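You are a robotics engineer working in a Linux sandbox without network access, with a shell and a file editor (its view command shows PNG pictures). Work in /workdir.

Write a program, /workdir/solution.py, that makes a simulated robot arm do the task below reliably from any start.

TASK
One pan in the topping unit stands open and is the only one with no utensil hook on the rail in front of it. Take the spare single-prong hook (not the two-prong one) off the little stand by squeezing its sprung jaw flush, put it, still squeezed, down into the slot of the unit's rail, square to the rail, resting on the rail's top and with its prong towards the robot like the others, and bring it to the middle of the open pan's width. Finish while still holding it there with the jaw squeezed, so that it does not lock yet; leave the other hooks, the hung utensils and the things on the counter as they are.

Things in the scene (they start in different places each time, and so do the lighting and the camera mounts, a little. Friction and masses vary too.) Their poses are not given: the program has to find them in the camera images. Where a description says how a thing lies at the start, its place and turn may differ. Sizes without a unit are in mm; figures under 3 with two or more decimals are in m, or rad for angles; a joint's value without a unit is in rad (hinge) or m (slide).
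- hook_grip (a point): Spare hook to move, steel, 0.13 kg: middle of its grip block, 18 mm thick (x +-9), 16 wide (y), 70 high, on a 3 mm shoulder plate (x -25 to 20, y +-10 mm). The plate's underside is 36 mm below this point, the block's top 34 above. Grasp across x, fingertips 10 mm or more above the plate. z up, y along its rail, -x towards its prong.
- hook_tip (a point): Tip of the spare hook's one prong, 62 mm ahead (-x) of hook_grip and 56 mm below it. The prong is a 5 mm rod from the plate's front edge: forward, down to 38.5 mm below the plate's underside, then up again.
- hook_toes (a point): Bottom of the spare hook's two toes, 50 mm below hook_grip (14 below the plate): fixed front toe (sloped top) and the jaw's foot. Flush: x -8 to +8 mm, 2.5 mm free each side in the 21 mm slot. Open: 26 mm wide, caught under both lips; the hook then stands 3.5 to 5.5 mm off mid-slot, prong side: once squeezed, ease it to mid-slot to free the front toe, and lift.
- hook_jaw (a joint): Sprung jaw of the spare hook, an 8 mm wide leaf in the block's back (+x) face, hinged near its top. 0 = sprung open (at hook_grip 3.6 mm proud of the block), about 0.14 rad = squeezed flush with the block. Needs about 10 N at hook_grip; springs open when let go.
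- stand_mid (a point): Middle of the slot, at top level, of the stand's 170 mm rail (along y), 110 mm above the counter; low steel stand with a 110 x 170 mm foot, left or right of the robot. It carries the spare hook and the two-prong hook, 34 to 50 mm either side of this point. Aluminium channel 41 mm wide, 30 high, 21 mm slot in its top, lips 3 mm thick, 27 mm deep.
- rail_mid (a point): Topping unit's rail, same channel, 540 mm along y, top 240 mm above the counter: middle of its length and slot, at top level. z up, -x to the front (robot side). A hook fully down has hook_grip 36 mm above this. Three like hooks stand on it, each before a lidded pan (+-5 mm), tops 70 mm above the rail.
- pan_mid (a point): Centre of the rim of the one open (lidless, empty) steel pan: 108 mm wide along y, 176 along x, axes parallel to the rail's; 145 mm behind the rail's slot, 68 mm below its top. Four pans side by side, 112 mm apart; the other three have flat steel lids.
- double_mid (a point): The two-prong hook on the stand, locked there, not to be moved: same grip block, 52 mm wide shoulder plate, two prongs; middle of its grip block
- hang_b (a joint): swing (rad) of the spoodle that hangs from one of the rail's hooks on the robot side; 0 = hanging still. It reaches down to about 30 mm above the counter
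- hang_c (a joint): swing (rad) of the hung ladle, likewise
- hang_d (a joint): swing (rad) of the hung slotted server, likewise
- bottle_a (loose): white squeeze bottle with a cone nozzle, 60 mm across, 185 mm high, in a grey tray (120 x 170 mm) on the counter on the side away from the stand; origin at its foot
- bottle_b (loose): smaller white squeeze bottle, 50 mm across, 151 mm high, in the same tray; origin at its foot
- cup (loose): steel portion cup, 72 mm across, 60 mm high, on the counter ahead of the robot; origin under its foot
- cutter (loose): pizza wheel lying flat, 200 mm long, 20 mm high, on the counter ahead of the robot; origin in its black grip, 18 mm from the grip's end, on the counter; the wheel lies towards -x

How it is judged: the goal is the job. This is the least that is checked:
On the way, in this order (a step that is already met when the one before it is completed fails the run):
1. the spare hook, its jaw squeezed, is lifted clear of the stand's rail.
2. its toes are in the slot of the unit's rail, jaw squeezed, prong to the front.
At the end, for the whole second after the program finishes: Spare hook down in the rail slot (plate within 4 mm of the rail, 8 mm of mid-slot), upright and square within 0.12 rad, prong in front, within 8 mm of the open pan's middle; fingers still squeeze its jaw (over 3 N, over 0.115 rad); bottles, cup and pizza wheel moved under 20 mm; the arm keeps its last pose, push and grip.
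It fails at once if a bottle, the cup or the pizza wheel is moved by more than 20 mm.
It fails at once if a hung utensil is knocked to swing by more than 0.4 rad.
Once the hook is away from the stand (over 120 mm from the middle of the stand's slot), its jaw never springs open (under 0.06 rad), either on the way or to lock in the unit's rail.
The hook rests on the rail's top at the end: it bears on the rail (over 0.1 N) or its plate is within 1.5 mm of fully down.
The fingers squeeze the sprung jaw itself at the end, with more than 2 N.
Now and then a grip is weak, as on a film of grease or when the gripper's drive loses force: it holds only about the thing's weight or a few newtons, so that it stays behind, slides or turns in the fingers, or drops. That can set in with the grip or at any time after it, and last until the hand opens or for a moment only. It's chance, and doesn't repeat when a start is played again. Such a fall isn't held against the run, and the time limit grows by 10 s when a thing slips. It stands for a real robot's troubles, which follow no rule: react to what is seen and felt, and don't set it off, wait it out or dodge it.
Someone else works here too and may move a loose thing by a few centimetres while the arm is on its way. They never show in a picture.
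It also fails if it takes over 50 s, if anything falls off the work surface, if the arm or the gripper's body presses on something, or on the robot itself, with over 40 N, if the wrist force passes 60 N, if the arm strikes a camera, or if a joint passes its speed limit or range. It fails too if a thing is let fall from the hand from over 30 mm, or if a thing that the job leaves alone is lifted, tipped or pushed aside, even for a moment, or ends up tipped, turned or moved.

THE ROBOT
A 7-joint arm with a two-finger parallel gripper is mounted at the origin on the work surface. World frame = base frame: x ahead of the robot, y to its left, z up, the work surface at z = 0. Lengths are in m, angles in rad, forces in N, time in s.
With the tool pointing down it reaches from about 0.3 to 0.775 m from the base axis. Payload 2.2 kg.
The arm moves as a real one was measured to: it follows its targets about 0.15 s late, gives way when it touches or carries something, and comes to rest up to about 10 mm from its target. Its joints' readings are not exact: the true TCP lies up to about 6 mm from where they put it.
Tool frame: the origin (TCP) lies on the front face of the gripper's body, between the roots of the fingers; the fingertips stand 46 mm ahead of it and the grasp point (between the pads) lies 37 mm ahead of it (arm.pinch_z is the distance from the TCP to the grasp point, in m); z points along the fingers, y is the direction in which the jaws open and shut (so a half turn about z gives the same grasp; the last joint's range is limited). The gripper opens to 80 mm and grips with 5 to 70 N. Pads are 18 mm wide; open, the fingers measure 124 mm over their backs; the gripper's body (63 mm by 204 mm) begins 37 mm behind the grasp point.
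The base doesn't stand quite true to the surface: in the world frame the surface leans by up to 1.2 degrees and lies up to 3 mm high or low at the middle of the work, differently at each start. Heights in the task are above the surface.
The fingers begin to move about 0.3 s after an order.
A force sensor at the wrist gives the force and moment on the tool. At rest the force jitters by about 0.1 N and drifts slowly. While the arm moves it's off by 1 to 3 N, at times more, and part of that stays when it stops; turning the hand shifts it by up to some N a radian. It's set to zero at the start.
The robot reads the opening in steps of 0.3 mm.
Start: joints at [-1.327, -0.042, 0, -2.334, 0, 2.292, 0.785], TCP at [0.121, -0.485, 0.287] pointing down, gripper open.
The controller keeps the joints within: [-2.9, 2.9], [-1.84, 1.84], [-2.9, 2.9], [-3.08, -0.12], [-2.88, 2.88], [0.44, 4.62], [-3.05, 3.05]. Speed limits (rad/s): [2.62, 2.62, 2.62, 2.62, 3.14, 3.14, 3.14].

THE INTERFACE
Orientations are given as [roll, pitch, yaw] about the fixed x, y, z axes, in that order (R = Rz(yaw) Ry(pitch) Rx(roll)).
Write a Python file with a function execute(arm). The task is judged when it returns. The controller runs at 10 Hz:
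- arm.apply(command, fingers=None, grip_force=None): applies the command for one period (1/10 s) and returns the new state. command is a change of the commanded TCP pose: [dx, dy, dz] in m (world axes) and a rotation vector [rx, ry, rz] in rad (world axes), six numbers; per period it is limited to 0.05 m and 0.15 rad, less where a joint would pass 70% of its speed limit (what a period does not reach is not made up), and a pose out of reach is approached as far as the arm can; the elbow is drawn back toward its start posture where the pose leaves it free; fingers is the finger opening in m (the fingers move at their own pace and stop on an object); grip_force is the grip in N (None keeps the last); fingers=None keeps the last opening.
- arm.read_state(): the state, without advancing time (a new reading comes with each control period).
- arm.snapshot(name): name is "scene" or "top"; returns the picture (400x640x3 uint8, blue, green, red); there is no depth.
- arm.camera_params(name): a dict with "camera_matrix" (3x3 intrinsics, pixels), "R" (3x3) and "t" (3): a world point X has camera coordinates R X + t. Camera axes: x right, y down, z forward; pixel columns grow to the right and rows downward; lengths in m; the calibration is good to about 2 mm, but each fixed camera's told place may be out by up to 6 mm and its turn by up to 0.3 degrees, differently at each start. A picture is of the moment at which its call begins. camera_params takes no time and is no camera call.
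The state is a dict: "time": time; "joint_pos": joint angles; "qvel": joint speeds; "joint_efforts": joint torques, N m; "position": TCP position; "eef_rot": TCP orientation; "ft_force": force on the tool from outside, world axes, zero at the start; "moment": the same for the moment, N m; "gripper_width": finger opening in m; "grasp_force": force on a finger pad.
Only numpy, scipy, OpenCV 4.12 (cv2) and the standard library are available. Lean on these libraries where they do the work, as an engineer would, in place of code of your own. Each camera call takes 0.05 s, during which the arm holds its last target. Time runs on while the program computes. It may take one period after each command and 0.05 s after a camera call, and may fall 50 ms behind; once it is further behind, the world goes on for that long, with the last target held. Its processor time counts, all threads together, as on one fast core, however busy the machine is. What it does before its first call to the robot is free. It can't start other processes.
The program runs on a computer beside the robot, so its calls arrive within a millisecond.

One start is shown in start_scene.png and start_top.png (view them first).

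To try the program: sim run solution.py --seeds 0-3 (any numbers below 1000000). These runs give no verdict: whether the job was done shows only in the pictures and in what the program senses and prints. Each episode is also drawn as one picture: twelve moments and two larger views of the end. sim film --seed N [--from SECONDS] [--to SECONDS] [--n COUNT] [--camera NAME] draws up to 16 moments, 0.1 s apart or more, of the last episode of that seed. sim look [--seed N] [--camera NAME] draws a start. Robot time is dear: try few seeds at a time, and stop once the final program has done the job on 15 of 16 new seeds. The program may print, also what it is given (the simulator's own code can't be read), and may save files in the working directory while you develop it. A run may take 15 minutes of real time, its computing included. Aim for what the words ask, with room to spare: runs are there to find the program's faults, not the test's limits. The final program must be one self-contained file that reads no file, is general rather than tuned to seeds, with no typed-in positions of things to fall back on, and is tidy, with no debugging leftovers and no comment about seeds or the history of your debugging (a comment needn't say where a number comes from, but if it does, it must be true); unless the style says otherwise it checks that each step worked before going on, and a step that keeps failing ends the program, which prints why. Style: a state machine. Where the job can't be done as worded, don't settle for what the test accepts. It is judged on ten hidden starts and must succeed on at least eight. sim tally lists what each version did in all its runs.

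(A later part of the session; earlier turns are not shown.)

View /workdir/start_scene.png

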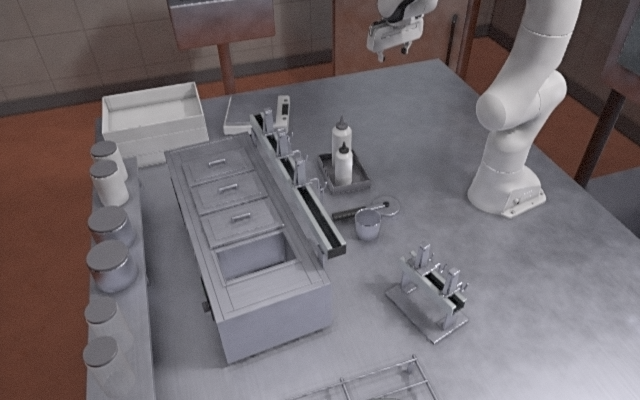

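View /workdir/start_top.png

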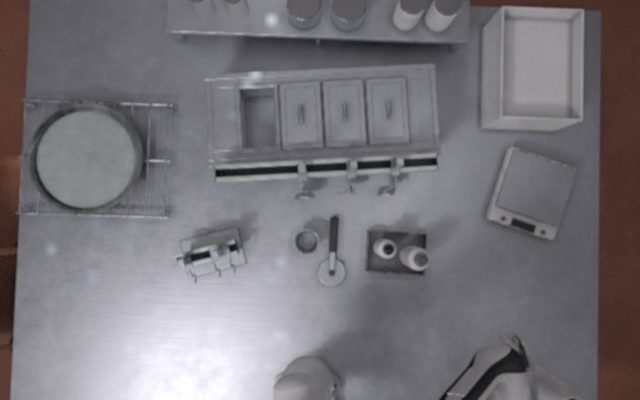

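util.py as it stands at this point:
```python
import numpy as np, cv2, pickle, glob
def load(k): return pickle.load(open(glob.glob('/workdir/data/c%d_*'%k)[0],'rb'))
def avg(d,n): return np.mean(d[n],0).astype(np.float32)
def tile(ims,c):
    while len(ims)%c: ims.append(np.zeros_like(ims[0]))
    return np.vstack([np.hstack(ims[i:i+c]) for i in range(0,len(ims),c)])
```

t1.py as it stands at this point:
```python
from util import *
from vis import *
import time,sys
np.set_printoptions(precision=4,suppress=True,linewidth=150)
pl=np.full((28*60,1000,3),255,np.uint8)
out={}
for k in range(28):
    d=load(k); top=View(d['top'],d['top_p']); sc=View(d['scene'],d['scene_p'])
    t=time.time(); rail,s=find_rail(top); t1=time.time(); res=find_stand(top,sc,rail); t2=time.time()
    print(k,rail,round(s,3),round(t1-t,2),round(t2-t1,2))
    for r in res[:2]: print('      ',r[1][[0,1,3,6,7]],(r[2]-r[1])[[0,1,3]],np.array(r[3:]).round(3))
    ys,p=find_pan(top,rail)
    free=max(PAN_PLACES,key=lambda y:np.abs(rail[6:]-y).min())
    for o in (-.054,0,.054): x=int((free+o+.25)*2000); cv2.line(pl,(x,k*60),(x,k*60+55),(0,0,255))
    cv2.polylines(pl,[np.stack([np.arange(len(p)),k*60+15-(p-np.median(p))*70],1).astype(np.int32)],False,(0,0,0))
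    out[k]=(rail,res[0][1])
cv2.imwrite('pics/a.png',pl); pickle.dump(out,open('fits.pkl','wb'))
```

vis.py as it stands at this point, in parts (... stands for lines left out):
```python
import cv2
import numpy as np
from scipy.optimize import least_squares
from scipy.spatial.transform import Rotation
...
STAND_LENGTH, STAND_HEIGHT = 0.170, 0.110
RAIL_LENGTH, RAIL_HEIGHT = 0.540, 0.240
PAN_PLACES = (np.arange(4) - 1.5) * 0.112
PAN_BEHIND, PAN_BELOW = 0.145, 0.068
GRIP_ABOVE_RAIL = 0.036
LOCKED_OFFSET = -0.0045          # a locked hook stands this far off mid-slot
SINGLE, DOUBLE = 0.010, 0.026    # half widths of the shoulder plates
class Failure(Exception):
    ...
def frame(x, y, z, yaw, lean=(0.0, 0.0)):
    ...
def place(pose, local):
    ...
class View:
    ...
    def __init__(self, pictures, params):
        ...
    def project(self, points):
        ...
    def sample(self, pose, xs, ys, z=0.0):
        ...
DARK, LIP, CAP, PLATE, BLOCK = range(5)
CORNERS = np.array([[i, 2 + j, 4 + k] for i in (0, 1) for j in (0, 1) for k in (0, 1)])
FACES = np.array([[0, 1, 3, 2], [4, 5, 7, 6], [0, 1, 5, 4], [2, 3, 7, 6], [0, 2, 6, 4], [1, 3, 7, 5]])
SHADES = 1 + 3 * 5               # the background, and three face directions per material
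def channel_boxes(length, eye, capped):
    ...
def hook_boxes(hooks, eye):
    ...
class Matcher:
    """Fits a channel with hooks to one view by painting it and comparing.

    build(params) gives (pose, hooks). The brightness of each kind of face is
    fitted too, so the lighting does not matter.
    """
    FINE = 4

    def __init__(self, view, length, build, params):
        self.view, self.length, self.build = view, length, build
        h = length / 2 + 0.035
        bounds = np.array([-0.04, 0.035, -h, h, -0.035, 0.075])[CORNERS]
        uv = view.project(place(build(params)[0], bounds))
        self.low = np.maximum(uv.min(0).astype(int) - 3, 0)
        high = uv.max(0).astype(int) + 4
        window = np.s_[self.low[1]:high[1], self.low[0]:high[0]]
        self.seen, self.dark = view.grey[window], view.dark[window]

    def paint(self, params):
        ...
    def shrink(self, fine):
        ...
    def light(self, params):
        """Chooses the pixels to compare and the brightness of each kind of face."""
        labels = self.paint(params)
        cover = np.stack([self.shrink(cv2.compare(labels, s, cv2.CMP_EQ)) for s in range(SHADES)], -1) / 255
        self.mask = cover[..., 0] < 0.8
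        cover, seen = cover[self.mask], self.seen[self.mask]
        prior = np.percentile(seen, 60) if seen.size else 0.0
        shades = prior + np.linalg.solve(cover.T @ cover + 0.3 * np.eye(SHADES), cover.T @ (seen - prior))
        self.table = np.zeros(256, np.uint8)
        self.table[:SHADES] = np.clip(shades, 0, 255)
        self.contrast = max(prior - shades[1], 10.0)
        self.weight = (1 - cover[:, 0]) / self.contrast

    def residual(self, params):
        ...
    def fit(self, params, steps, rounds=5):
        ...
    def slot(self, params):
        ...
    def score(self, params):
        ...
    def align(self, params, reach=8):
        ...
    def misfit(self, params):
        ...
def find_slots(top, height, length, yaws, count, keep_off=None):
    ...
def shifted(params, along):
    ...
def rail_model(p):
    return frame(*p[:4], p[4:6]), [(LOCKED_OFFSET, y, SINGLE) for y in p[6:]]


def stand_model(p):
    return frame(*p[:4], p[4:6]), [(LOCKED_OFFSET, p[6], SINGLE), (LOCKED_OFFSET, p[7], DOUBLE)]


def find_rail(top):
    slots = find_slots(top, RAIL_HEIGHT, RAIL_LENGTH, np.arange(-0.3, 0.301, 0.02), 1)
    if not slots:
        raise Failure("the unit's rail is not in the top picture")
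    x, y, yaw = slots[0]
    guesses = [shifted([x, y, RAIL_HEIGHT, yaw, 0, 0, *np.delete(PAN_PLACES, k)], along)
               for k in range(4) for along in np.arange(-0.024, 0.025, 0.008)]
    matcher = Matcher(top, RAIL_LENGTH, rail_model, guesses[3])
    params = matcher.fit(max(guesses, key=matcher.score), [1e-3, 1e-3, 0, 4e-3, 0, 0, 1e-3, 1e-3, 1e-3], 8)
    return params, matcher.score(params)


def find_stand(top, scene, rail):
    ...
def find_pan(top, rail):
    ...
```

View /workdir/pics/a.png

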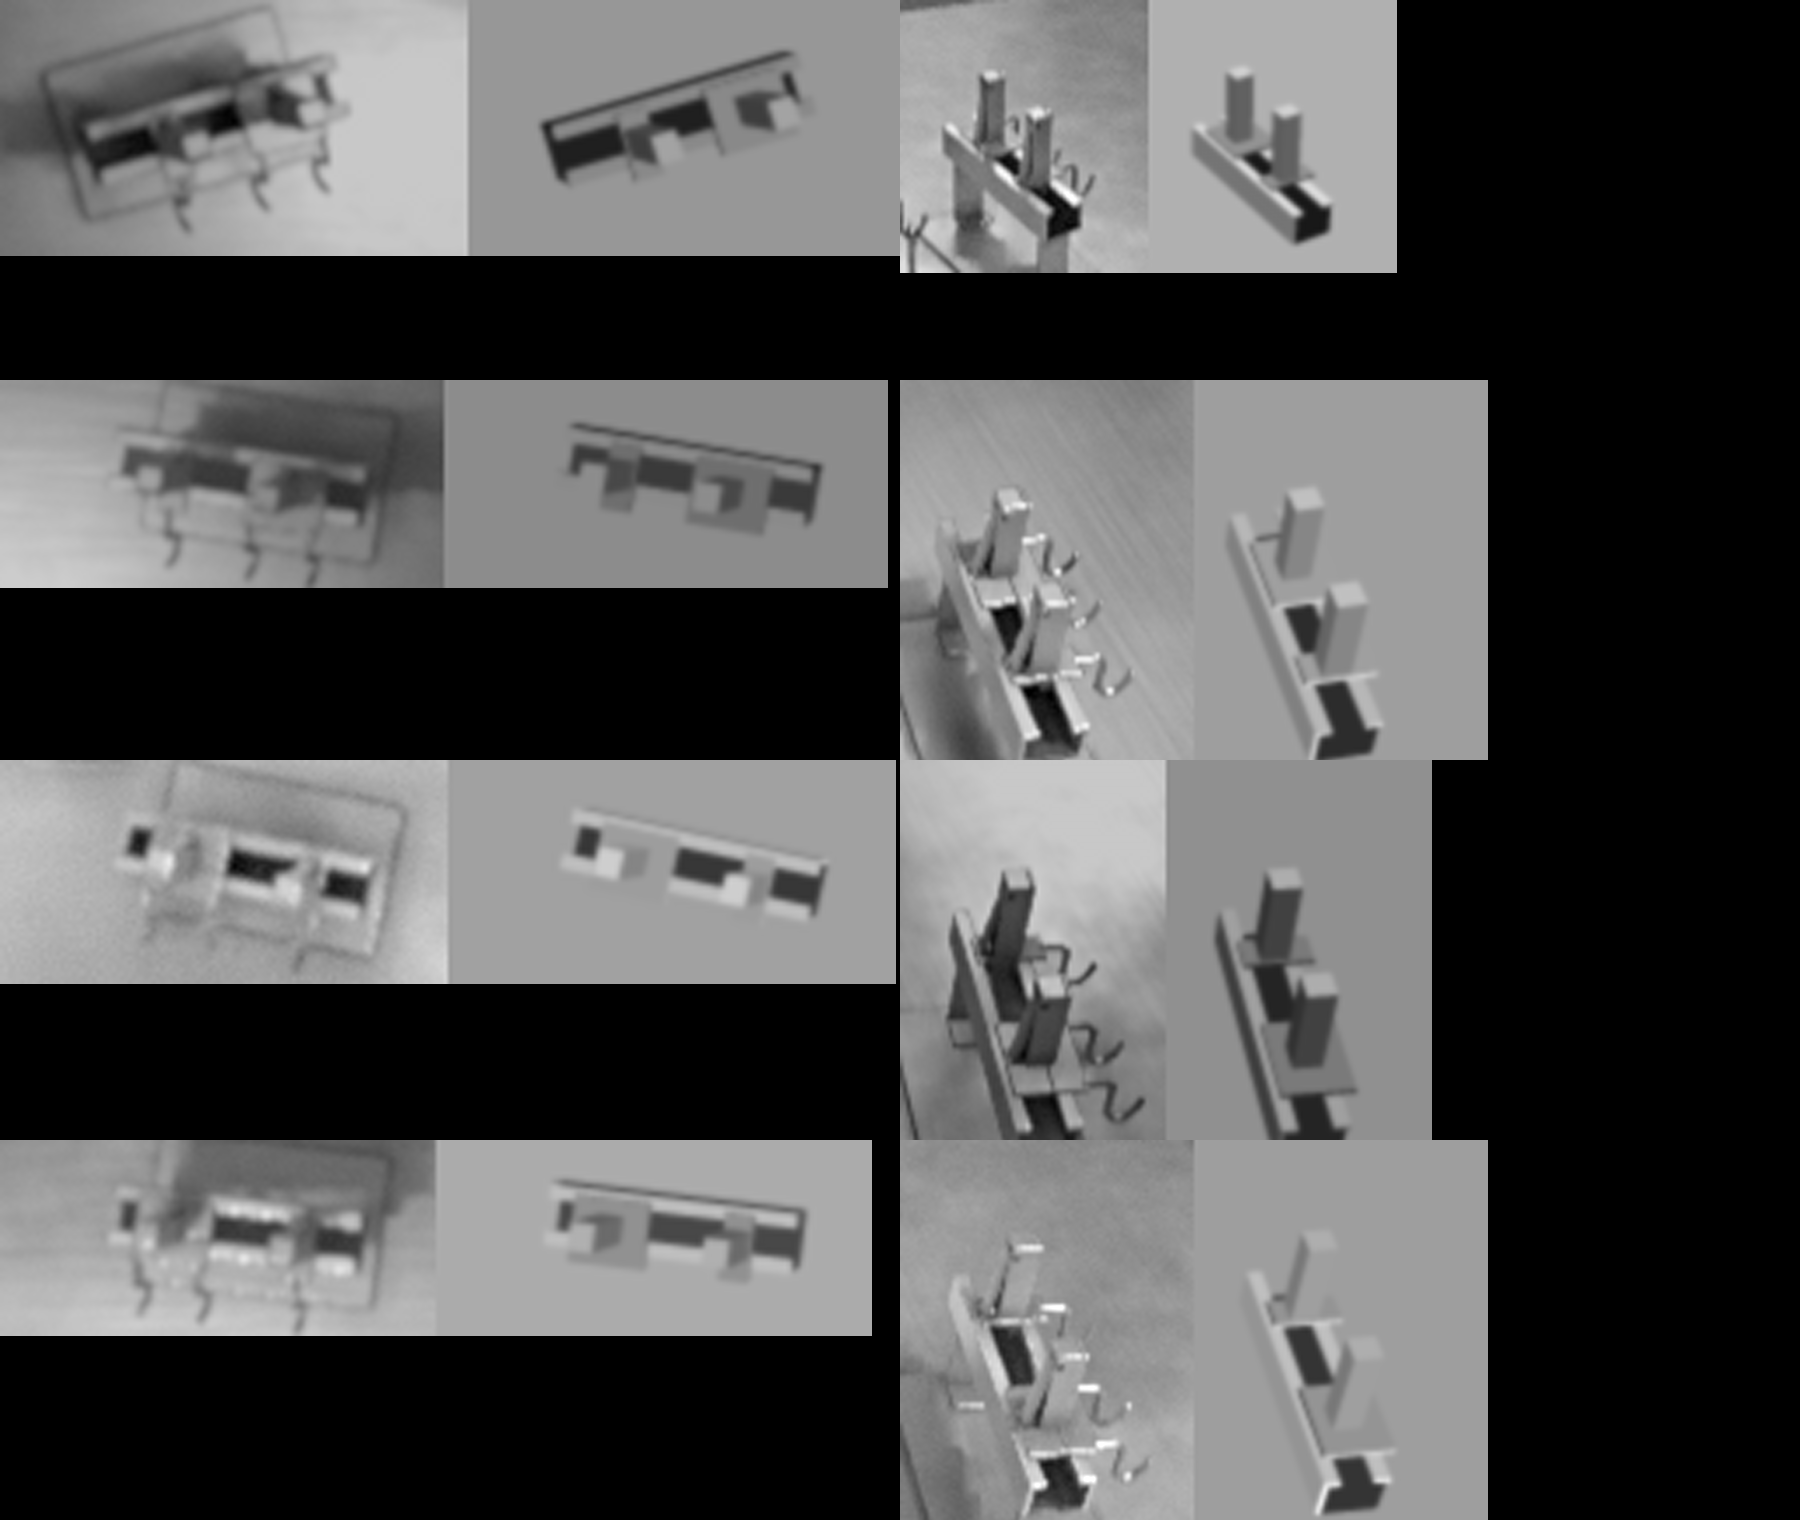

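```bash
cd /workdir; cat > exp1.py <<'E'
import sys; sys.path.insert(0,'/workdir')
exec(open('/workdir/vis.py').read())
def execute(arm):
    top=View([arm.snapshot('top') for _ in range(2)],arm.camera_params('top'))
    sc=View([arm.snapshot('scene') for _ in range(2)],arm.camera_params('scene'))
    rail,_=find_rail(top); st=find_stand(top,sc,rail)[0][1]
    pose=stand_model(st)[0]; g=place(pose,[LOCKED_OFFSET,st[6],0.036]); A=pose[0]
    s=arm.read_state(); print('t',s['time'],g)
    C={'p':s['position'].copy(),'R':Rotation.from_euler('xyz',s['eef_rot']),'s':s}
    Rg=Rotation.from_euler('xyz',[np.pi,0,np.pi/2+st[3]])
    def step(d,r=np.zeros(3),tag='',**k):
        s=arm.apply(np.r_[d,r],**k); C['p']=C['p']+d; C['R']=Rotation.from_rotvec(r)*C['R']; C['s']=s
        e=(Rotation.from_euler('xyz',s['eef_rot'])*Rg.inv()).as_rotvec()@A
        f=lambda v,m=1,n=1:' '.join('%6.*f'%(n,x*m) for x in v)
        if tag: print('%5.1f %-5s c %s | p %s | r %s | F %s | M %s | w %.1f g %.1f'%(s['time'],tag,f((C['p']-g)@A,1e3),f((s['position']-g)@A,1e3),f(e,1e3,0),f(s['ft_force']@A),f(s['moment']@A,1,2),s['gripper_width']*1e3,s['grasp_force']))
        return s
    def move(p,rv,T,tag=''):
        n=int(T*10); u=np.linspace(0,1,n+1); u=u*u*(3-2*u); d=p-C['p']
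        for x in np.diff(u): step(d*x,rv*x,tag)
    step(np.zeros(3),fingers=0.05)
    yaw=np.pi/2+st[3]-s['eef_rot'][2]
    move(g+[0,0,0.14],np.array([0,0,yaw]),3.2)
    move(g+[0,0,0.10],(Rg*C['R'].inv()).as_rotvec(),0.6)
    for i in range(6): step(np.zeros(3),tag='wait')
    for i in range(14): step(0.25*(g+[0,0,0.10]-C['s']['position']),0.25*(Rg*Rotation.from_euler('xyz',C['s']['eef_rot']).inv()).as_rotvec(),tag='int')
    move(C['p']-[0,0,0.05],np.zeros(3),0.8,'down')
    for i in range(4): step(np.zeros(3),tag='wait')
    f0=C['s']['ft_force'][2]
    for i in range(30):
        e=0.2*(g-C['s']['position']); e[2]=-0.0015
        if step(e,tag='touch')['ft_force'][2]-f0>6: break
    for i in range(4): step(np.zeros(3),tag='wait')
    for i in range(4): step(np.array([0,0,0.002]),tag='up')
    for i in range(14): step(np.zeros(3),tag='close',fingers=0,grip_force=60)
    f0=C['s']['ft_force']@A
    for sg in (1,-1):
        for i in range(30):
            if (step(A[:,0]*sg*0.001,tag='x')['ft_force']@A)[0]*sg<-8: break
        for i in range(3): step(np.zeros(3),tag='wait')
E
sim run exp1.py --seeds 1
```

```text
seed 1: ran (18.9 s, 1.4 s of it while the program computed)
  peaks (forces smoothed over 0.04 s; joint_speed as a share of its limit): {'wrist_N': 9.02, 'joint_speed': 0.38}
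  printed:
    t 1.6 [0.38913004 0.24521609 0.146     ]
      5.6 wait  c    0.0    0.0  100.0 | p   -2.8   -3.5  101.8 | r      3     25     -2 | F   -4.9    8.7   -0.8 | M  -0.00   0.03   0.14 | w 50.1 g 0.0
      5.7 wait  c    0.0    0.0  100.0 | p   -2.2   -3.2   99.6 | r      4     25     -0 | F   -4.6    8.3   -0.4 | M   0.01   0.02   0.12 | w 50.1 g 0.0
      5.8 wait  c    0.0    0.0  100.0 | p   -2.1   -2.9   99.8 | r      5     23      1 | F   -4.5    8.1    0.3 | M  -0.00   0.03   0.12 | w 50.1 g 0.0
      5.9 wait  c    0.0    0.0  100.0 | p   -2.1   -2.7   99.9 | r      5     23      3 | F   -4.8    8.4    0.1 | M  -0.00   0.02   0.10 | w 50.1 g 0.0
      6.0 wait  c    0.0    0.0  100.0 | p   -2.1   -2.6  100.1 | r      6     23      4 | F   -5.0    8.2    0.3 | M   0.00   0.01   0.11 | w 50.1 g 0.0
      6.1 wait  c    0.0    0.0  100.0 | p   -2.1   -2.7  100.2 | r      6     22      4 | F   -4.7    8.4    0.2 | M  -0.01   0.02   0.11 | w 50.1 g 0.0
      6.2 int   c    0.5    0.7   99.9 | p   -2.0   -2.8  100.4 | r      6     22      5 | F   -4.9    8.4    0.2 | M   0.03   0.04   0.11 | w 50.1 g 0.0
      6.3 int   c    1.0    1.4   99.8 | p   -1.8   -2.6  100.6 | r      5     20      5 | F   -4.8    8.3   -0.1 | M  -0.00   0.03   0.12 | w 50.1 g 0.0
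      6.4 int   c    1.5    2.0   99.7 | p   -1.4   -1.9  101.0 | r      4     15      4 | F   -4.9    8.5    0.3 | M   0.02   0.03   0.12 | w 50.1 g 0.0
      6.5 int   c    1.8    2.5   99.4 | p   -1.1   -1.2  101.4 | r      2      9      3 | F   -4.4    8.1   -0.0 | M   0.01   0.04   0.12 | w 50.1 g 0.0
      6.6 int   c    2.1    2.8   99.1 | p   -0.9   -0.6  101.8 | r      0      5      2 | F   -4.4    8.5   -0.1 | M   0.01   0.05   0.11 | w 50.1 g 0.0
      6.7 int   c    2.3    2.9   98.6 | p   -0.6   -0.3  101.9 | r     -1      1      1 | F   -4.9    8.2    0.3 | M   0.01   0.06   0.11 | w 50.1 g 0.0
      6.8 int   c    2.5    3.0   98.2 | p   -0.3   -0.1  101.6 | r     -1     -0      0 | F   -4.6    8.5   -0.1 | M   0.02   0.04   0.10 | w 50.1 g 0.0
      6.9 int   c    2.5    3.0   97.8 | p   -0.0   -0.1  101.0 | r     -1     -1     -0 | F   -4.6    8.4   -0.1 | M   0.01   0.06   0.10 | w 50.1 g 0.0
      7.0 int   c    2.5    3.1   97.5 | p    0.1   -0.1  100.4 | r     -1     -1     -1 | F   -4.4    8.4    0.1 | M   0.00   0.06   0.10 | w 50.1 g 0.0
      7.1 int   c    2.5    3.1   97.4 | p    0.2   -0.0  100.0 | r     -1     -1     -1 | F   -4.6    8.2    0.1 | M   0.03   0.08   0.12 | w 50.1 g 0.0
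      7.2 int   c    2.4    3.1   97.5 | p    0.3    0.0   99.8 | r     -1     -1     -1 | F   -4.7    8.2    0.0 | M   0.01   0.06   0.13 | w 50.1 g 0.0
      7.3 int   c    2.4    3.1   97.5 | p    0.2    0.1   99.8 | r     -0     -0     -1 | F   -4.7    8.1   -0.0 | M   0.01   0.06   0.10 | w 50.1 g 0.0
      7.4 int   c    2.3    3.0   97.6 | p    0.2    0.1   99.8 | r      0     -0     -0 | F   -4.6    8.1    0.2 | M  -0.01   0.05   0.11 | w 50.1 g 0.0
      7.5 int   c    2.3    3.0   97.6 | p    0.2    0.2   99.9 | r      0     -0     -0 | F   -4.8    8.3    0.2 | M   0.02   0.06   0.10 | w 50.1 g 0.0
      7.6 down  c    2.3    3.0   95.5 | p    0.2    0.2   99.9 | r      1     -0     -0 | F   -4.7    8.3    0.3 | M   0.02   0.04   0.12 | w 50.1 g 0.0
      7.7 down  c    2.3    3.0   89.8 | p    0.0    0.0   99.2 | r      0     -0     -0 | F   -4.6    8.2    0.6 | M   0.02   0.07   0.11 | w 50.1 g 0.0
      7.8 down  c    2.3    3.0   81.8 | p   -0.4   -0.2   96.1 | r      0     -0     -0 | F   -4.9    8.2    1.2 | M   0.02   0.05   0.11 | w 50.1 g 0.0
      7.9 down  c    2.3    3.0   72.6 | p   -1.0   -0.6   89.6 | r     -1      0     -0 | F   -4.8    8.3    0.6 | M   0.03   0.06   0.13 | w 50.1 g 0.0
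      8.0 down  c    2.3    3.0   63.4 | p   -1.4   -0.9   80.6 | r     -1      1     -0 | F   -4.9    8.6    0.5 | M   0.01   0.06   0.13 | w 50.1 g 0.0
      8.1 down  c    2.3    3.0   55.4 | p   -1.5   -1.0   70.7 | r     -1      2     -0 | F   -5.0    8.4    0.3 | M   0.01   0.06   0.11 | w 50.1 g 0.0
      8.2 down  c    2.3    3.0   49.8 | p   -1.2   -0.9   61.3 | r     -2      3     -0 | F   -4.7    9.0   -0.6 | M   0.03   0.04   0.11 | w 50.1 g 0.0
      8.3 down  c    2.3    3.0   47.6 | p   -0.7   -0.6   53.9 | r     -2      3     -0 | F   -4.9    8.6   -0.0 | M   0.02   0.06   0.09 | w 50.1 g 0.0
      8.4 wait  c    2.3    3.0   47.6 | p   -0.3   -0.4   49.3 | r     -1      3     -1 | F   -4.4    8.5   -0.3 | M   0.02   0.04   0.11 | w 50.1 g 0.0
      8.5 wait  c    2.3    3.0   47.6 | p   -0.0   -0.2   48.0 | r     -1      2     -1 | F   -4.5    8.4   -0.2 | M   0.03   0.03   0.10 | w 50.1 g 0.0
      8.6 wait  c    2.3    3.0   47.6 | p    0.1   -0.0   48.1 | r     -0      1     -0 | F   -4.7    8.6    0.2 | M   0.02   0.05   0.10 | w 50.1 g 0.0
      8.7 wait  c    2.3    3.0   47.6 | p    0.1    0.1   48.1 | r     -0      1     -0 | F   -4.8    8.4    0.2 | M   0.03   0.08   0.11 | w 50.1 g 0.0
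      8.8 touch c    2.2    3.0   46.1 | p    0.1    0.1   48.1 | r     -0      1     -0 | F   -4.8    8.4    0.1 | M   0.02   0.05   0.11 | w 50.1 g 0.0
      8.9 touch c    2.2    3.0   44.6 | p    0.1    0.0   48.1 | r     -1      0     -0 | F   -4.8    8.4    0.3 | M   0.02   0.07   0.11 | w 50.1 g 0.0
      9.0 touch c    2.2    3.0   43.1 | p    0.2    0.0   48.0 | r     -1      0     -0 | F   -4.8    8.4    0.3 | M   0.00   0.07   0.11 | w 50.1 g 0.0
      9.1 touch c    2.2    3.0   41.6 | p    0.1   -0.0   47.1 | r     -1      0     -1 | F   -4.7    8.1    0.2 | M   0.02   0.04   0.11 | w 50.1 g 0.0
      9.2 touch c    2.1    3.0   40.1 | p   -0.1   -0.1   45.4 | r     -1      1     -1 | F   -4.4    8.4    0.5 | M   0.01   0.04   0.10 | w 50.1 g 0.0
      9.3 touch c    2.2    3.0   38.6 | p   -0.1   -0.1   43.7 | r     -1      1     -1 | F   -4.5    8.8    0.1 | M   0.01   0.08   0.11 | w 50.1 g 0.0
      9.4 touch c    2.2    3.0   37.1 | p   -0.0   -0.1   42.0 | r     -1      1     -1 | F   -4.8    8.5   -0.1 | M   0.01   0.07   0.11 | w 50.1 g 0.0
      9.5 touch c    2.2    3.0   35.6 | p    0.0   -0.0   40.5 | r     -1      1     -1 | F   -4.5    8.3    0.0 | M   0.00   0.05   0.11 | w 50.1 g 0.0
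      9.6 touch c    2.2    3.0   34.1 | p    0.1    0.0   39.0 | r     -1      1     -1 | F   -4.6    8.7    0.3 | M   0.00   0.06   0.10 | w 50.1 g 0.0
      9.7 touch c    2.2    3.0   32.6 | p    0.2    0.1   37.9 | r     -0      0     -1 | F   -4.4    8.6    3.5 | M   0.02   0.08   0.11 | w 50.1 g 0.0
      9.8 touch c    2.1    3.0   31.1 | p    0.4    0.2   37.9 | r      0     -1     -1 | F   -5.5    8.0    3.5 | M  -0.08   0.16   0.12 | w 50.1 g 0.0
      9.9 touch c    2.0    3.0   29.6 | p    0.4    0.3   37.8 | r      0     -2     -1 | F   -6.2    7.8    5.4 | M  -0.13   0.27   0.10 | w 50.1 g 0.0
     10.0 touch c    2.0    2.9   28.1 | p    0.5    0.3   37.8 | r      1     -4     -1 | F   -6.3    7.6    6.8 | M  -0.19   0.34   0.09 | w 50.1 g 0.0
     10.1 wait  c    2.0    2.9   28.1 | p    0.5    0.4   37.8 | r      1     -5     -1 | F   -6.3    7.5    8.4 | M  -0.21   0.35   0.11 | w 50.1 g 0.0
     10.2 wait  c    2.0    2.9   28.1 | p    0.6    0.4   37.8 | r      2     -6     -1 | F   -6.1    7.5    8.1 | M  -0.18   0.34   0.11 | w 50.1 g 0.0
     10.3 wait  c    2.0    2.9   28.1 | p    0.7    0.4   37.8 | r      2     -6     -1 | F   -6.2    7.4    8.1 | M  -0.22   0.34   0.09 | w 50.1 g 0.0
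     10.4 wait  c    2.0    2.9   28.1 | p    0.7    0.4   37.8 | r      2     -6     -1 | F   -6.3    7.5    8.2 | M  -0.22   0.37   0.09 | w 50.1 g 0.0
     10.5 up    c    2.0    2.9   30.1 | p    0.7    0.4   37.8 | r      2     -7     -1 | F   -6.3    7.4    8.4 | M  -0.21   0.36   0.10 | w 50.1 g 0.0
     10.6 up    c    2.0    2.9   32.1 | p    0.7    0.4   37.8 | r      1     -7     -1 | F   -6.2    7.3    8.5 | M  -0.23   0.38   0.10 | w 50.1 g 0.0
     10.7 up    c    2.0    2.9   34.1 | p    0.6    0.4   37.8 | r      1     -7     -1 | F   -6.3    7.4    8.6 | M  -0.22   0.39   0.10 | w 50.1 g 0.0
     10.8 up    c    2.0    2.9   36.1 | p    0.7    0.5   37.8 | r      1     -7     -1 | F   -6.1    7.5    7.0 | M  -0.20   0.32   0.10 | w 50.1 g 0.0
     10.9 close c    2.0    2.9   36.1 | p    0.8    0.5   37.8 | r      1     -7     -1 | F   -5.6    7.7    5.4 | M  -0.14   0.27   0.08 | w 50.1 g 0.0
     11.0 close c    2.0    2.9   36.1 | p    0.8    0.5   37.8 | r      1     -7     -1 | F   -5.6    7.6    5.4 | M  -0.13   0.27   0.10 | w 50.1 g 0.0
     11.1 close c    2.0    2.9   36.1 | p    0.8    0.5   37.8 | r      1     -7     -1 | F   -5.6    7.7    5.6 | M  -0.14   0.29   0.10 | w 50.1 g 0.0
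     11.2 close c    2.0    2.9   36.1 | p    0.8    0.5   37.8 | r      1     -7     -1 | F   -5.6    7.7    5.6 | M  -0.16   0.27   0.10 | w 43.8 g 0.0
     11.3 close c    2.0    2.9   36.1 | p    1.2    0.4   38.0 | r      1     -8     -1 | F   -2.1    8.6    2.0 | M   0.01  -0.51   0.14 | w 34.4 g 1.5
     11.4 close c    2.0    2.9   36.1 | p    3.0    0.1   39.0 | r      4    -13     -4 | F   -0.8    8.4    2.9 | M   0.04  -0.78   0.13 | w 24.4 g 2.0
     11.5 close c    2.0    2.9   36.1 | p    3.3    0.0   39.1 | r      4    -14     -4 | F   -4.5    6.7    4.2 | M  -0.33   0.08   0.13 | w 17.2 g 59.0
     11.6 close c    2.0    2.9   36.1 | p    3.3    0.2   39.1 | r      4    -14     -4 | F   -3.6    7.4    5.2 | M  -0.23  -0.10   0.11 | w 17.2 g 59.0
     11.7 close c    2.0    2.9   36.1 | p    3.2    0.2   39.1 | r      4    -14     -4 | F   -3.5    7.1    5.1 | M  -0.26  -0.11   0.12 | w 17.2 g 59.0
     11.8 close c    2.0    2.9   36.1 | p    3.3    0.2   39.1 | r      4    -14     -4 | F   -3.6    7.2    5.2 | M  -0.25  -0.08   0.12 | w 17.2 g 59.0
     11.9 close c    2.0    2.9   36.1 | p    3.2    0.2   39.1 | r      4    -14     -4 | F   -3.6    7.3    5.3 | M  -0.27  -0.08   0.13 | w 17.2 g 59.0
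     12.0 close c    2.0    2.9   36.1 | p    3.2    0.2   39.1 | r      4    -14     -4 | F   -3.5    7.1    5.3 | M  -0.26  -0.09   0.12 | w 17.2 g 59.0
     12.1 close c    2.0    2.9   36.1 | p    3.2    0.2   39.1 | r      4    -14     -4 | F   -3.6    7.2    5.4 | M  -0.25  -0.08   0.13 | w 17.2 g 59.0
     12.2 close c    2.0    2.9   36.1 | p    3.2    0.2   39.1 | r      4    -14     -4 | F   -3.6    7.3    5.4 | M  -0.23  -0.08   0.12 | w 17.2 g 59.0
     12.3 x     c    3.0    2.9   36.1 | p    3.2    0.2   39.1 | r      4    -14     -4 | F   -3.7    7.4    5.6 | M  -0.26  -0.07   0.12 | w 17.2 g 59.0
     12.4 x     c    4.0    2.9   36.1 | p    3.3    0.2   39.1 | r      4    -14     -4 | F   -4.2    7.3    5.4 | M  -0.20   0.07   0.12 | w 17.2 g 58.9
     12.5 x     c    5.0    2.9   36.1 | p    3.3    0.1   39.1 | r      4    -14     -4 | F   -4.8    7.7    5.0 | M  -0.17   0.18   0.10 | w 17.2 g 58.9
     12.6 x     c    6.0    2.9   36.1 | p    3.4    0.1   39.1 | r      4    -14     -4 | F   -5.3    7.8    4.8 | M  -0.11   0.30   0.12 | w 17.2 g 58.9
     12.7 x     c    7.0    2.9   36.1 | p    3.4    0.1   39.1 | r      4    -14     -4 | F   -5.8    8.1    4.4 | M  -0.07   0.40   0.12 | w 17.2 g 58.9
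     12.8 x     c    8.0    2.9   36.1 | p    3.5    0.1   39.2 | r      4    -14     -4 | F   -5.9    8.4    3.4 | M   0.02   0.43   0.10 | w 17.2 g 58.9
     12.9 x     c    9.0    2.9   36.1 | p    3.7   -0.1   39.3 | r      4    -15     -5 | F   -5.0    8.8    1.6 | M   0.08   0.29   0.10 | w 17.2 g 59.0
     13.0 x     c   10.0    2.9   36.1 | p    4.1   -0.5   39.3 | r      4    -15     -6 | F   -5.2    8.2    1.3 | M   0.06   0.25   0.11 | w 17.2 g 59.0
     13.1 x     c   11.0    2.9   36.1 | p    4.8   -0.8   39.3 | r      4    -15     -7 | F   -5.4    8.6    1.2 | M   0.03   0.28   0.11 | w 17.2 g 59.0
     13.2 x     c   12.0    2.9   36.1 | p    5.8   -1.0   39.4 | r      4    -16     -9 | F   -5.6    8.3    1.6 | M  -0.00   0.28   0.12 | w 17.2 g 59.0
     13.3 x     c   13.0    2.9   36.1 | p    6.8   -1.0   39.4 | r      4    -16    -10 | F   -5.3    8.6    1.6 | M  -0.01   0.30   0.10 | w 17.2 g 59.0
     13.4 x     c   14.0    2.9   36.1 | p    7.8   -0.9   39.5 | r      5    -17    -11 | F   -5.4    8.1    1.7 | M  -0.02   0.31   0.12 | w 17.2 g 59.0
     13.5 x     c   15.0    2.9   36.1 | p    8.8   -0.8   39.6 | r      5    -18    -12 | F   -5.5    8.5    1.9 | M  -0.02   0.32   0.11 | w 17.2 g 59.0
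     13.6 x     c   16.0    2.9   36.1 | p    9.8   -0.8   39.6 | r      5    -18    -13 | F   -5.7    8.1    2.0 | M  -0.03   0.44   0.09 | w 17.2 g 58.9
     13.7 x     c   17.0    2.9   36.1 | p   10.4   -0.7   39.6 | r      6    -19    -13 | F   -6.7    8.1    2.5 | M  -0.08   0.68   0.10 | w 17.2 g 58.9
     13.8 x     c   18.0    2.9   36.1 | p   10.7   -0.6   39.7 | r      6    -19    -13 | F   -7.2    8.1    2.6 | M  -0.09   0.82   0.11 | w 17.2 g 58.9
     13.9 x     c   19.0    2.9   36.1 | p   11.0   -0.6   39.8 | r      6    -19    -14 | F   -7.5    8.2    3.0 | M  -0.10   0.87   0.11 | w 17.2 g 58.9
     14.0 x     c   20.0    2.9   36.1 | p   12.3   -0.5   40.3 | r      7    -21    -15 | F   -8.1    7.9    4.1 | M  -0.08   1.10   0.08 | w 17.2 g 58.9
     14.1 wait  c   20.0    2.9   36.1 | p   13.4   -0.5   40.1 | r      7    -21    -16 | F   -7.8    8.0    4.8 | M  -0.14   1.10   0.13 | w 17.2 g 58.9
     14.2 wait  c   20.0    2.9   36.1 | p   13.7   -0.5   40.1 | r      7    -21    -16 | F   -7.3    8.1    4.0 | M  -0.11   1.05   0.11 | w 17.2 g 58.9
     14.3 wait  c   20.0    2.9   36.1 | p   13.7   -0.5   40.1 | r      7    -21    -16 | F   -7.3    8.0    3.9 | M  -0.12   1.06   0.11 | w 17.2 g 58.9
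     14.4 x     c   19.0    2.9   36.1 | p   13.7   -0.4   40.1 | r      7    -21    -16 | F   -7.2    8.0    3.9 | M  -0.11   1.03   0.11 | w 17.2 g 58.9
     14.5 x     c   18.0    2.9   36.1 | p   13.7   -0.4   40.1 | r      7    -21    -16 | F   -7.0    7.8    3.6 | M  -0.18   0.96   0.10 | w 17.2 g 58.9
     14.6 x     c   17.0    2.9   36.1 | p   13.7   -0.4   40.1 | r      7    -21    -16 | F   -6.6    7.5    3.6 | M  -0.25   0.87   0.11 | w 17.2 g 58.9
     14.7 x     c   16.0    2.9   36.1 | p   13.6   -0.3   40.1 | r      7    -21    -16 | F   -6.2    7.3    3.6 | M  -0.29   0.81   0.11 | w 17.2 g 58.9
     14.8 x     c   15.0    2.9   36.1 | p   13.6   -0.3   40.1 | r      7    -21    -16 | F   -6.0    7.1    3.4 | M  -0.36   0.73   0.12 | w 17.2 g 58.9
     14.9 x     c   14.0    2.9   36.1 | p   13.6   -0.2   40.1 | r      7    -21    -16 | F   -5.6    6.9    3.6 | M  -0.42   0.66   0.11 | w 17.2 g 58.9
     15.0 x     c   13.0    2.9   36.1 | p   13.5   -0.2   40.1 | r      7    -21    -16 | F   -5.0    6.6    3.9 | M  -0.44   0.53   0.12 | w 17.2 g 58.9
     15.1 x     c   12.0    2.9   36.1 | p   13.5   -0.2   40.1 | r      7    -21    -15 | F   -4.5    6.4    4.3 | M  -0.47   0.40   0.11 | w 17.2 g 58.9
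     15.2 x     c   11.0    2.9   36.1 | p   13.4   -0.1   40.1 | r      7    -21    -15 | F   -4.0    6.3    4.5 | M  -0.51   0.27   0.12 | w 17.2 g 58.9
     15.3 x     c   10.0    2.9   36.1 | p   13.4   -0.1   40.0 | r      7    -21    -15 | F   -3.6    6.3    4.7 | M  -0.54   0.14   0.13 | w 17.2 g 58.9
     15.4 x     c    9.0    2.9   36.1 | p   13.3   -0.1   40.0 | r      7    -21    -15 | F   -2.8    6.1    5.1 | M  -0.60   0.00   0.12 | w 17.2 g 58.9
     15.5 x     c    8.0    2.9   36.1 | p   13.3   -0.0   40.0 | r      7    -21    -15 | F   -2.2    5.9    5.1 | M  -0.60  -0.14   0.15 | w 17.2 g 58.9
     15.6 x     c    7.0    2.9   36.1 | p   13.2    0.0   40.0 | r      6    -21    -15 | F   -1.8    5.7    5.5 | M  -0.64  -0.24   0.12 | w 17.2 g 58.9
     15.7 x     c    6.0    2.9   36.1 | p   13.1    0.2   39.9 | r      6    -21    -14 | F   -1.9    5.4    6.4 | M  -0.71  -0.27   0.18 | w 17.2 g 58.9
     15.8 x     c    5.0    2.9   36.1 | p   12.8    0.5   39.9 | r      6    -21    -13 | F   -2.6    5.4    8.2 | M  -0.76  -0.13   0.17 | w 17.2 g 58.9
     15.9 x     c    4.0    2.9   36.1 | p   12.3    0.9   39.8 | r      6    -21    -12 | F   -2.7    5.9    8.0 | M  -0.64  -0.16   0.16 | w 17.2 g 58.9
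     16.0 x     c    3.0    2.9   36.1 | p   11.3    1.5   39.8 | r      6    -20    -10 | F   -3.2    6.4    7.9 | M  -0.39  -0.07   0.14 | w 17.2 g 59.0
     16.1 x     c    2.0    2.9   36.1 | p    9.4    2.5   39.4 | r      5    -19     -6 | F   -3.6    7.2    7.0 | M  -0.22  -0.07   0.12 | w 17.2 g 59.0
     16.2 x     c    1.0    2.9   36.1 | p    8.1    3.1   39.3 | r      5    -18     -3 | F   -3.7    7.9    7.3 | M  -0.15  -0.10   0.12 | w 17.2 g 59.0
     16.3 x     c   -0.0    2.9   36.1 | p    7.3    3.3   39.3 | r      5    -18     -2 | F   -3.3    8.5    7.1 | M  -0.07  -0.12   0.11 | w 17.2 g 59.0
     16.4 x     c   -1.0    2.9   36.1 | p    6.5    3.3   39.2 | r      4    -17     -1 | F   -3.3    8.1    7.0 | M  -0.05  -0.14   0.11 | w 17.2 g 59.0
     16.5 x     c   -2.0    2.9   36.1 | p    5.6    3.4   39.2 | r      4    -17     -0 | F   -3.4    8.3    6.9 | M  -0.03  -0.13   0.13 | w 17.2 g 59.0
     16.6 x     c   -3.0    2.9   36.1 | p    4.5    3.4   39.1 | r      4    -16      1 | F   -3.3    8.5    6.8 | M  -0.00  -0.14   0.11 | w 17.2 g 59.0
     16.7 x     c   -4.0    2.9   36.1 | p    3.5    3.4   39.1 | r      3    -16      2 | F   -3.5    8.4    6.9 | M   0.01  -0.15   0.12 | w 17.2 g 59.0
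     16.8 x     c   -5.0    2.9   36.1 | p    2.9    3.3   39.1 | r      3    -16      2 | F   -0.7    8.8    4.7 | M   0.12  -0.80   0.12 | w 17.2 g 59.1
     16.9 x     c   -6.0    2.9   36.1 | p    2.9    3.3   39.1 | r      3    -16      2 | F   -0.5    8.8    4.8 | M   0.12  -0.86   0.13 | w 17.2 g 59.2
     17.0 x     c   -7.0    2.9   36.1 | p    2.9    3.4   39.1 | r      3    -16      2 | F   -0.2    8.6    5.3 | M   0.06  -0.95   0.13 | w 17.2 g 59.2
     17.1 x     c   -8.0    2.9   36.1 | p    2.8    3.4   39.1 | r      3    -16      2 | F    0.5    8.6    5.0 | M   0.03  -1.13   0.12 | w 17.2 g 59.2
     17.2 x     c   -9.0    2.9   36.1 | p    2.6    3.3   39.1 | r      4    -17      1 | F    1.3    8.6    4.7 | M   0.03  -1.30   0.14 | w 17.2 g 59.2
     17.3 x     c  -10.0    2.9   36.1 | p    2.4    3.3   39.1 | r      5    -19      1 | F    2.0    8.5    4.6 | M  -0.01  -1.50   0.12 | w 17.2 g 59.2
     17.4 wait  c  -10.0    2.9   36.1 | p    2.2    3.3   39.1 | r      6    -20      1 | F    2.8    8.3    4.2 | M  -0.00  -1.66   0.14 | w 17.2 g 59.3
     17.5 wait  c  -10.0    2.9   36.1 | p    2.2    3.2   39.1 | r      7    -22      1 | F    2.8    8.4    4.2 | M  -0.02  -1.65   0.13 | w 17.2 g 59.3
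     17.6 wait  c  -10.0    2.9   36.1 | p    2.1    3.2   39.1 | r      7    -22      1 | F    2.8    8.3    4.2 | M  -0.03  -1.66   0.14 | w 17.2 g 59.3
seed 1 drawn, picture: /workdir/pics/film_29_1.png
1 run
```

```bash
cd /workdir; python3 - <<'E'
s=open('vis.py').read()
s=s[:s.index('def find_rail')]
s=s.replace("0.3 * np.eye(SHADES)","np.eye(SHADES)")
s=s.replace('''    def __init__(self, view, length, build, params):
        self.view, self.length, self.build = view, length, build
        h = length / 2 + 0.035
        bounds = np.array([-0.04, 0.035, -h, h, -0.035, 0.075])[CORNERS]
''','''    def __init__(self, view, length, build, params, span=None):
        self.view, self.length, self.build = view, length, build
        h = length / 2 + 0.035
        bounds = np.array(span or [-0.04, 0.035, -h, h, -0.035, 0.075])[CORNERS]
''')
s+='''def find_rail(top, scene):
    """The rail as each camera sees it, and the open pan's place along it."""
    slots = find_slots(top, RAIL_HEIGHT, RAIL_LENGTH, np.arange(-0.3, 0.301, 0.02), 1)
    if not slots:
        raise Failure("the unit's rail is not in the top picture")
    x, y, yaw = slots[0]
    guesses = [shifted([x, y, RAIL_HEIGHT, yaw, 0, 0, *np.delete(PAN_PLACES, k)], along)
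               for k in range(4) for along in np.arange(-0.024, 0.025, 0.008)]
    above = Matcher(top, RAIL_LENGTH, rail_model, guesses[3])
    rail = above.fit(max(guesses, key=above.score), [1e-3, 1e-3, 0, 4e-3, 0, 0, 1e-3, 1e-3, 1e-3], 8)
    if above.score(rail) < 0.5:
        raise Failure("nothing in the top picture looks like the unit's rail")

    # Across the pans: the open one is the darkest, and the seams between them fix their places.
    ys = np.arange(-0.25, 0.25, 0.0005)
    xs = PAN_BEHIND + np.arange(-0.07, 0.07, 0.002)
    profile = np.log(top.sample(rail_model(rail)[0], xs, ys, -PAN_BELOW) + 5).mean(0)
    seams = cv2.morphologyEx(profile[None], cv2.MORPH_BLACKHAT, np.ones((1, 25), np.uint8))[0]
    offset = max(np.arange(-0.008, 0.008, 0.00025),
                 key=lambda d: np.interp((PAN_PLACES[1:] + PAN_PLACES[:-1]) / 2 + d, ys, seams).sum())
    rail = shifted(rail, offset)
    rail[6:] -= offset
    pan = max(PAN_PLACES, key=lambda p: np.abs(rail[6:] - p).min())
    hollow = [np.interp(p + offset + np.array([-0.07, 0.07]), ys, profile).max()
              - profile[np.abs(ys - p - offset) < 0.04].mean() for p in PAN_PLACES]

    aside = Matcher(scene, RAIL_LENGTH, rail_model, rail)
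    second = aside.fit(aside.align(rail), [1e-3, 2e-3, 0, 4e-3, 0, 6e-3, 0, 0, 0], 10)
    return rail, second, pan, hollow, offset


def find_stand(top, scene, rail):
    """The stand as each camera sees it. Both ways round are tried for its two hooks."""
    rail_pose = rail_model(rail)[0]
    results = []
    for x, y, yaw in find_slots(top, STAND_HEIGHT, STAND_LENGTH, np.arange(-0.6, 0.61, 0.05), 3,
                                lambda x, y: ([x, y, 0] - rail_pose[1]) @ rail_pose[0][:, 0] > -0.06):
        for side in (-1, 1):
            guesses = [shifted([x, y, STAND_HEIGHT, yaw, 0, 0, side * a, -side * b], along)
                       for a in (0.038, 0.046) for b in (0.038, 0.046)
                       for along in np.arange(-0.054, 0.055, 0.006)]
            stand = max(guesses, key=Matcher(top, STAND_LENGTH, stand_model, guesses[9]).score)
            above = Matcher(top, STAND_LENGTH, stand_model, stand)
            stand = above.fit(stand, [1e-3, 1e-3, 0, 0.015, 0, 0, 1e-3, 1e-3], 8)
            aside = Matcher(scene, STAND_LENGTH, stand_model, stand)
            second = aside.fit(aside.align(stand), [1e-3, 2e-3, 0, 0.015, 0, 0, 0, 0], 4)
            merit = (above.score(stand) + aside.score(second)) / 2 - above.misfit(stand) - aside.misfit(second)
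            results.append((merit, stand, second))
    return sorted(results, key=lambda r: -r[0])


def fuse(views, sightings, heights):
    """World points from where each view puts them, given their heights above the counter.

    The cameras' errors and the counter's height and lean are estimated along
    with them, each held to its stated size.
    """
    pixels = [view.project(points) for view, points in zip(views, sightings)]
    spread = np.r_[np.tile([3e-3] * 3 + [2.2e-3] * 3, 2), 2e-3, 0.01, 0.01]
    middle = sightings[0][:, :2].mean(0)

    def points(v):
        xy = v[15:].reshape(-1, 2)
        return np.c_[xy, heights + v[12] + (xy - middle) @ v[13:15]]

    def residual(v):
        parts = [v[:15] / spread]
        for view, seen, error in zip(views, pixels, v[:12].reshape(2, 6)):
            moved = Rotation.from_rotvec(error[3:]).apply(points(v) - view.centre) + view.centre + error[:3]
            parts.append((view.project(moved) - seen).ravel() / 0.4)
        return np.concatenate(parts)

    v = least_squares(residual, np.r_[np.zeros(15), sightings[0][:, :2].ravel()], method="lm").x
    return points(v), v[13:15]
'''
open('vis.py','w').write(s)
E
cat > t1.py <<'E'
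from util import *
from vis import *
import time,sys
np.set_printoptions(precision=1,suppress=True,linewidth=170)
E=[];out={}
for k in range(28):
    d=load(k); top=View(d['top'],d['top_p']); sc=View(d['scene'],d['scene_p'])
    t=time.time(); rail,r2,pan,hol,off=find_rail(top,sc); res=find_stand(top,sc,rail); _,st,s2=res[0]
    S=[np.vstack([place(stand_model(a)[0],[LOCKED_OFFSET,a[6],0]),place(rail_model(b)[0],[[0,-.17,0],[0,.17,0]])]) for a,b in ((st,s2)[:1]+(rail,),(s2,r2))]
    P,lean=fuse([top,sc],S,np.array([.11,.24,.24])); t=time.time()-t
    e=[]
    for i in range(3):
        y=rail[6+i]; m=Matcher(sc,RAIL_LENGTH,rail_model,r2,[-0.012,0.012,y+0.005,y+0.03,0,0.003])
        ys=np.arange(-0.012,0.0121,0.0005)
        def at(dy): p=r2.copy(); p[6+i]+=dy; return p
        stp=np.zeros(9); stp[6+i]=2e-3
        e.append([m.fit(at(d0),stp,8)[6+i]-y for d0 in (-0.005,0.005)])
    E+=e; e=np.array(e)
    other=[r[0] for r in res if np.hypot(*(place(stand_model(r[1])[0],[0,r[1][6],0])-S[0][0])[:2])>0.02]
    print(k,'%.1fs'%t,'off %.1f'%(off*1e3),PAN_PLACES[np.argmax(hol)]==pan,np.array(hol)*100,'merit %.2f %.2f'%(res[0][0],other[0]),(P-S[0])[0]*1e3,(P-S[0])[1:].mean(0)*1e3,lean*1e3,'err',e.ravel()*1e3)
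    out[k]=(rail,st,r2,s2)
E=np.array(E)*1e3; print(E.mean(0),E.std(0)); pickle.dump(out,open('fits.pkl','wb'))
E
python3 t1.py
```

```text
0 1.3s off 0.0 True [ 0.   2.8 43.2  3.1] merit 0.67 0.39 [-0.9 -2.2 -1.6] [-1.7 -1.6  1.4] [0.  9.9] err [ 1.8  1.8  0.   0.3 -0.4 -0.2]
1 1.4s off 0.0 True [38.5 -3.5  0.2  0.3] merit 0.57 0.17 [ 5.2 -2.7  0.7] [ 4.9 -1.8 -0.9] [-7.2  0.5] err [1.4 1.8 1.2 1.5 0.7 1.3]
2 1.4s off 2.5 True [-1.3 41.8  1.4 11.4] merit 0.62 0.37 [-2.8  0.5 -2.6] [-3.7  0.9  1. ] [ 0.7 11.7] err [ 1.3  1.4  1.3  1.7 -1.2 -0.7]
3 1.5s off 3.0 True [-0.  -2.6 62.7 12.6] merit 0.64 0.27 [ 0.9  3.5 -0.7] [ 1.2  2.1 -0.1] [7.7 3.3] err [-1.1 -0.6  0.8  0.8  1.2  1.3]
4 1.4s off 0.5 True [ 3.  23.6 -1.   3. ] merit 0.68 0.33 [-0.7 -2.7  2.1] [-0.7 -2.3 -0.1] [-6.6 -1.9] err [0.1 0.3 1.6 1.8 3.2 3.3]
5 1.5s off 0.5 True [ 5.2 -2.4  3.3 55.7] merit 0.50 0.18 [ 2.2 -2.6 -0.4] [ 1.5 -1.7  0.4] [-3.8  5.4] err [ 1.9  2.1  0.5  0.9 -0.2  0.1]
6 1.4s off 0.5 True [ 2.  18.5 -0.1  2.4] merit 0.66 0.26 [ 1.6 -1.1  1.4] [ 2.6 -1.  -0.5] [-3.7  4.7] err [-0.3 -0.1 -0.8 -0.6  0.1  0.1]
7 1.6s off 1.5 True [55.7  4.7  1.   2.4] merit 0.59 0.24 [-2.9  0.5  0.5] [-2.5 -0.1  0.2] [4.4 7.9] err [2.2 2.2 1.7 1.7 1.  1. ]
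8 1.5s off 0.5 True [-0.3 -3.6 44.1 -6.1] merit 0.59 0.29 [ 3.1 -0.6  1. ] [ 2.7 -0.6 -0.4] [ 1.5 -4.3] err [ 1.9  3.3 -1.1 -0.3 -0.5  0.3]
9 1.4s off 0.5 True [ 0.5  0.   0.5 54.1] merit 0.71 0.38 [-3.3  1.   2.2] [-4.   1.4 -1.5] [-9.6 -4.9] err [-1.2 -0.9 -2.9 -0.2 -3.1 -3. ]
10 1.5s off 0.0 True [ 1.  -8.5 33.7  0.8] merit 0.53 0.11 [ 1.3 -0.4 -0.1] [ 1.8 -0.   0.1] [-5.5 -7.8] err [ 6.2 10.5  5.9  5.9  0.7  0.6]
11 1.3s off 0.0 True [ 1.6 -6.4 26.3 -5.4] merit 0.65 0.41 [ 4.2 -1.4  0.7] [ 4.  -0.7 -1. ] [-6.6 -2.6] err [-2.3  3.2 -1.9 -1.5 -0.2  0.4]
12 1.4s off -2.5 True [12.   3.2 -5.4 57.5] merit 0.61 0.40 [1.3 0.3 6.2] [-0.3  3.9 -7. ] [-41.5 -14.8] err [ -4.7   4.9  -0.8   5.1 -11.6   4.8]
13 1.4s off 4.5 True [ 2.5 33.8  4.3  8.9] merit 0.56 0.20 [-5.  -4.3  2.2] [-5.6 -3.3  0.4] [-3.9  5.8] err [ 0.1  0.3  0.   0.5 -0.5 -0.2]
14 1.5s off -2.5 True [ 7.1  7.1 52.1 -1.1] merit 0.62 0.18 [ 1.3  1.1 -0.6] [ 0.1  1.  -0.5] [2.3 1.2] err [ 3.2  4.2  0.2  5.  -0.6  4.7]
15 1.5s off -2.5 True [49.5 -3.2  0.7 -0.9] merit 0.63 0.23 [-1.2 -0.5  0.4] [-2.5  0.  -0.8] [-0.  8.] err [8.1 8.2 5.3 5.3 2.5 3.5]
16 1.6s off -1.0 True [ 5.9  7.  -7.7 50.5] merit 0.43 0.24 [ 2.8  1.4 -2.5] [3.4 1.  0.3] [5.  7.5] err [ 6.6  6.6 -5.   5.   8.4 10.2]
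17 1.6s off 0.0 True [ 0.9 -0.1 28.7  4.2] merit 0.35 0.02 [ 4.  -3.5  3.1] [ 4.8 -2.8 -1.2] [-2.2 11.1] err [ 0.5  0.7  0.1  0.5 -0.6 -0.2]
18 1.5s off 0.0 True [ 2.1  2.7 22.7  2.9] merit 0.66 0.44 [ 0.8  0.1 -1.7] [0.1 0.5 0.3] [-0.   6.3] err [-1.6 -1.3  0.5  0.8 -0.2  0.2]
19 1.5s off 0.0 True [51.9  6.7  4.1  0.4] merit 0.53 0.21 [-3.4  1.4 -1.3] [-2.7 -0.8  2.5] [16.2 -4.2] err [-4.7  9.1 -4.7  6.  -4.7  5.8]
20 1.6s off 0.0 True [ 0.6 -1.5 36.2 -4.1] merit 0.39 0.23 [-0.1  2.9 -3.5] [-1.3  1.4  2. ] [ 14. -12.] err [ 0.2  4.  -1.3 -0.8 -1.9 -1.3]
21 1.4s off 0.5 True [ 6.1 -9.1 37.5 -0.9] merit 0.64 0.20 [-2.4 -3.9  2.3] [-2.5 -2.4 -0.4] [-9.1  2.3] err [-1.5 -1.3 -0.3 -0.4 -0.3 -0.3]
22 1.5s off 2.5 True [36.9  6.6  8.6 11.6] merit 0.59 0.13 [-1.9  2.   0.3] [-1.2  2.3 -1.3] [-6.   1.5] err [-0.3  0.   0.1  0.5 -0.2 -0.2]
23 1.4s off -1.5 True [ 0.6  4.2 50.7 -5.3] merit 0.60 0.35 [-2.1  1.1  0.7] [-3.   1.5 -0.7] [-2.9 -3.3] err [-3.8 -3.8 -0.7 -0.6 -1.9 -1.6]
24 1.4s off 3.5 True [-0.  45.3  5.5 13. ] merit 0.59 0.25 [ 3.5 -3.2  2. ] [ 3.  -2.7 -0.7] [1.4 8.9] err [0.9 1.8 0.4 4.2 0.6 0.7]
25 1.6s off -3.0 True [51.2 -8.   6.8  1.4] merit 0.61 -0.26 [-0.3 -0.4  1.7] [ 0.  -0.  -1.4] [-11.5  -5.1] err [-2.8 -2.1  1.2  2.1 -0.3  0.1]
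26 1.4s off -1.0 True [ 4.5  1.3  0.5 29.3] merit 0.59 0.18 [ 4.4  2.8 -0.6] [ 5.1  2.8 -1.8] [-6.3 -0.4] err [-1.  -1.1 -0.1  0.1 -0.1 -0.1]
27 1.4s off -0.5 True [-0.   1.1 50.1 -3.4] merit 0.68 0.31 [-0.8  1.   0.6] [-1.8  0.7 -0.6] [7.4 9. ] err [-2.2 -1.9 -0.7 -0.3  0.9  1.4]
[0.  1.5] [2.8 2.8]
```

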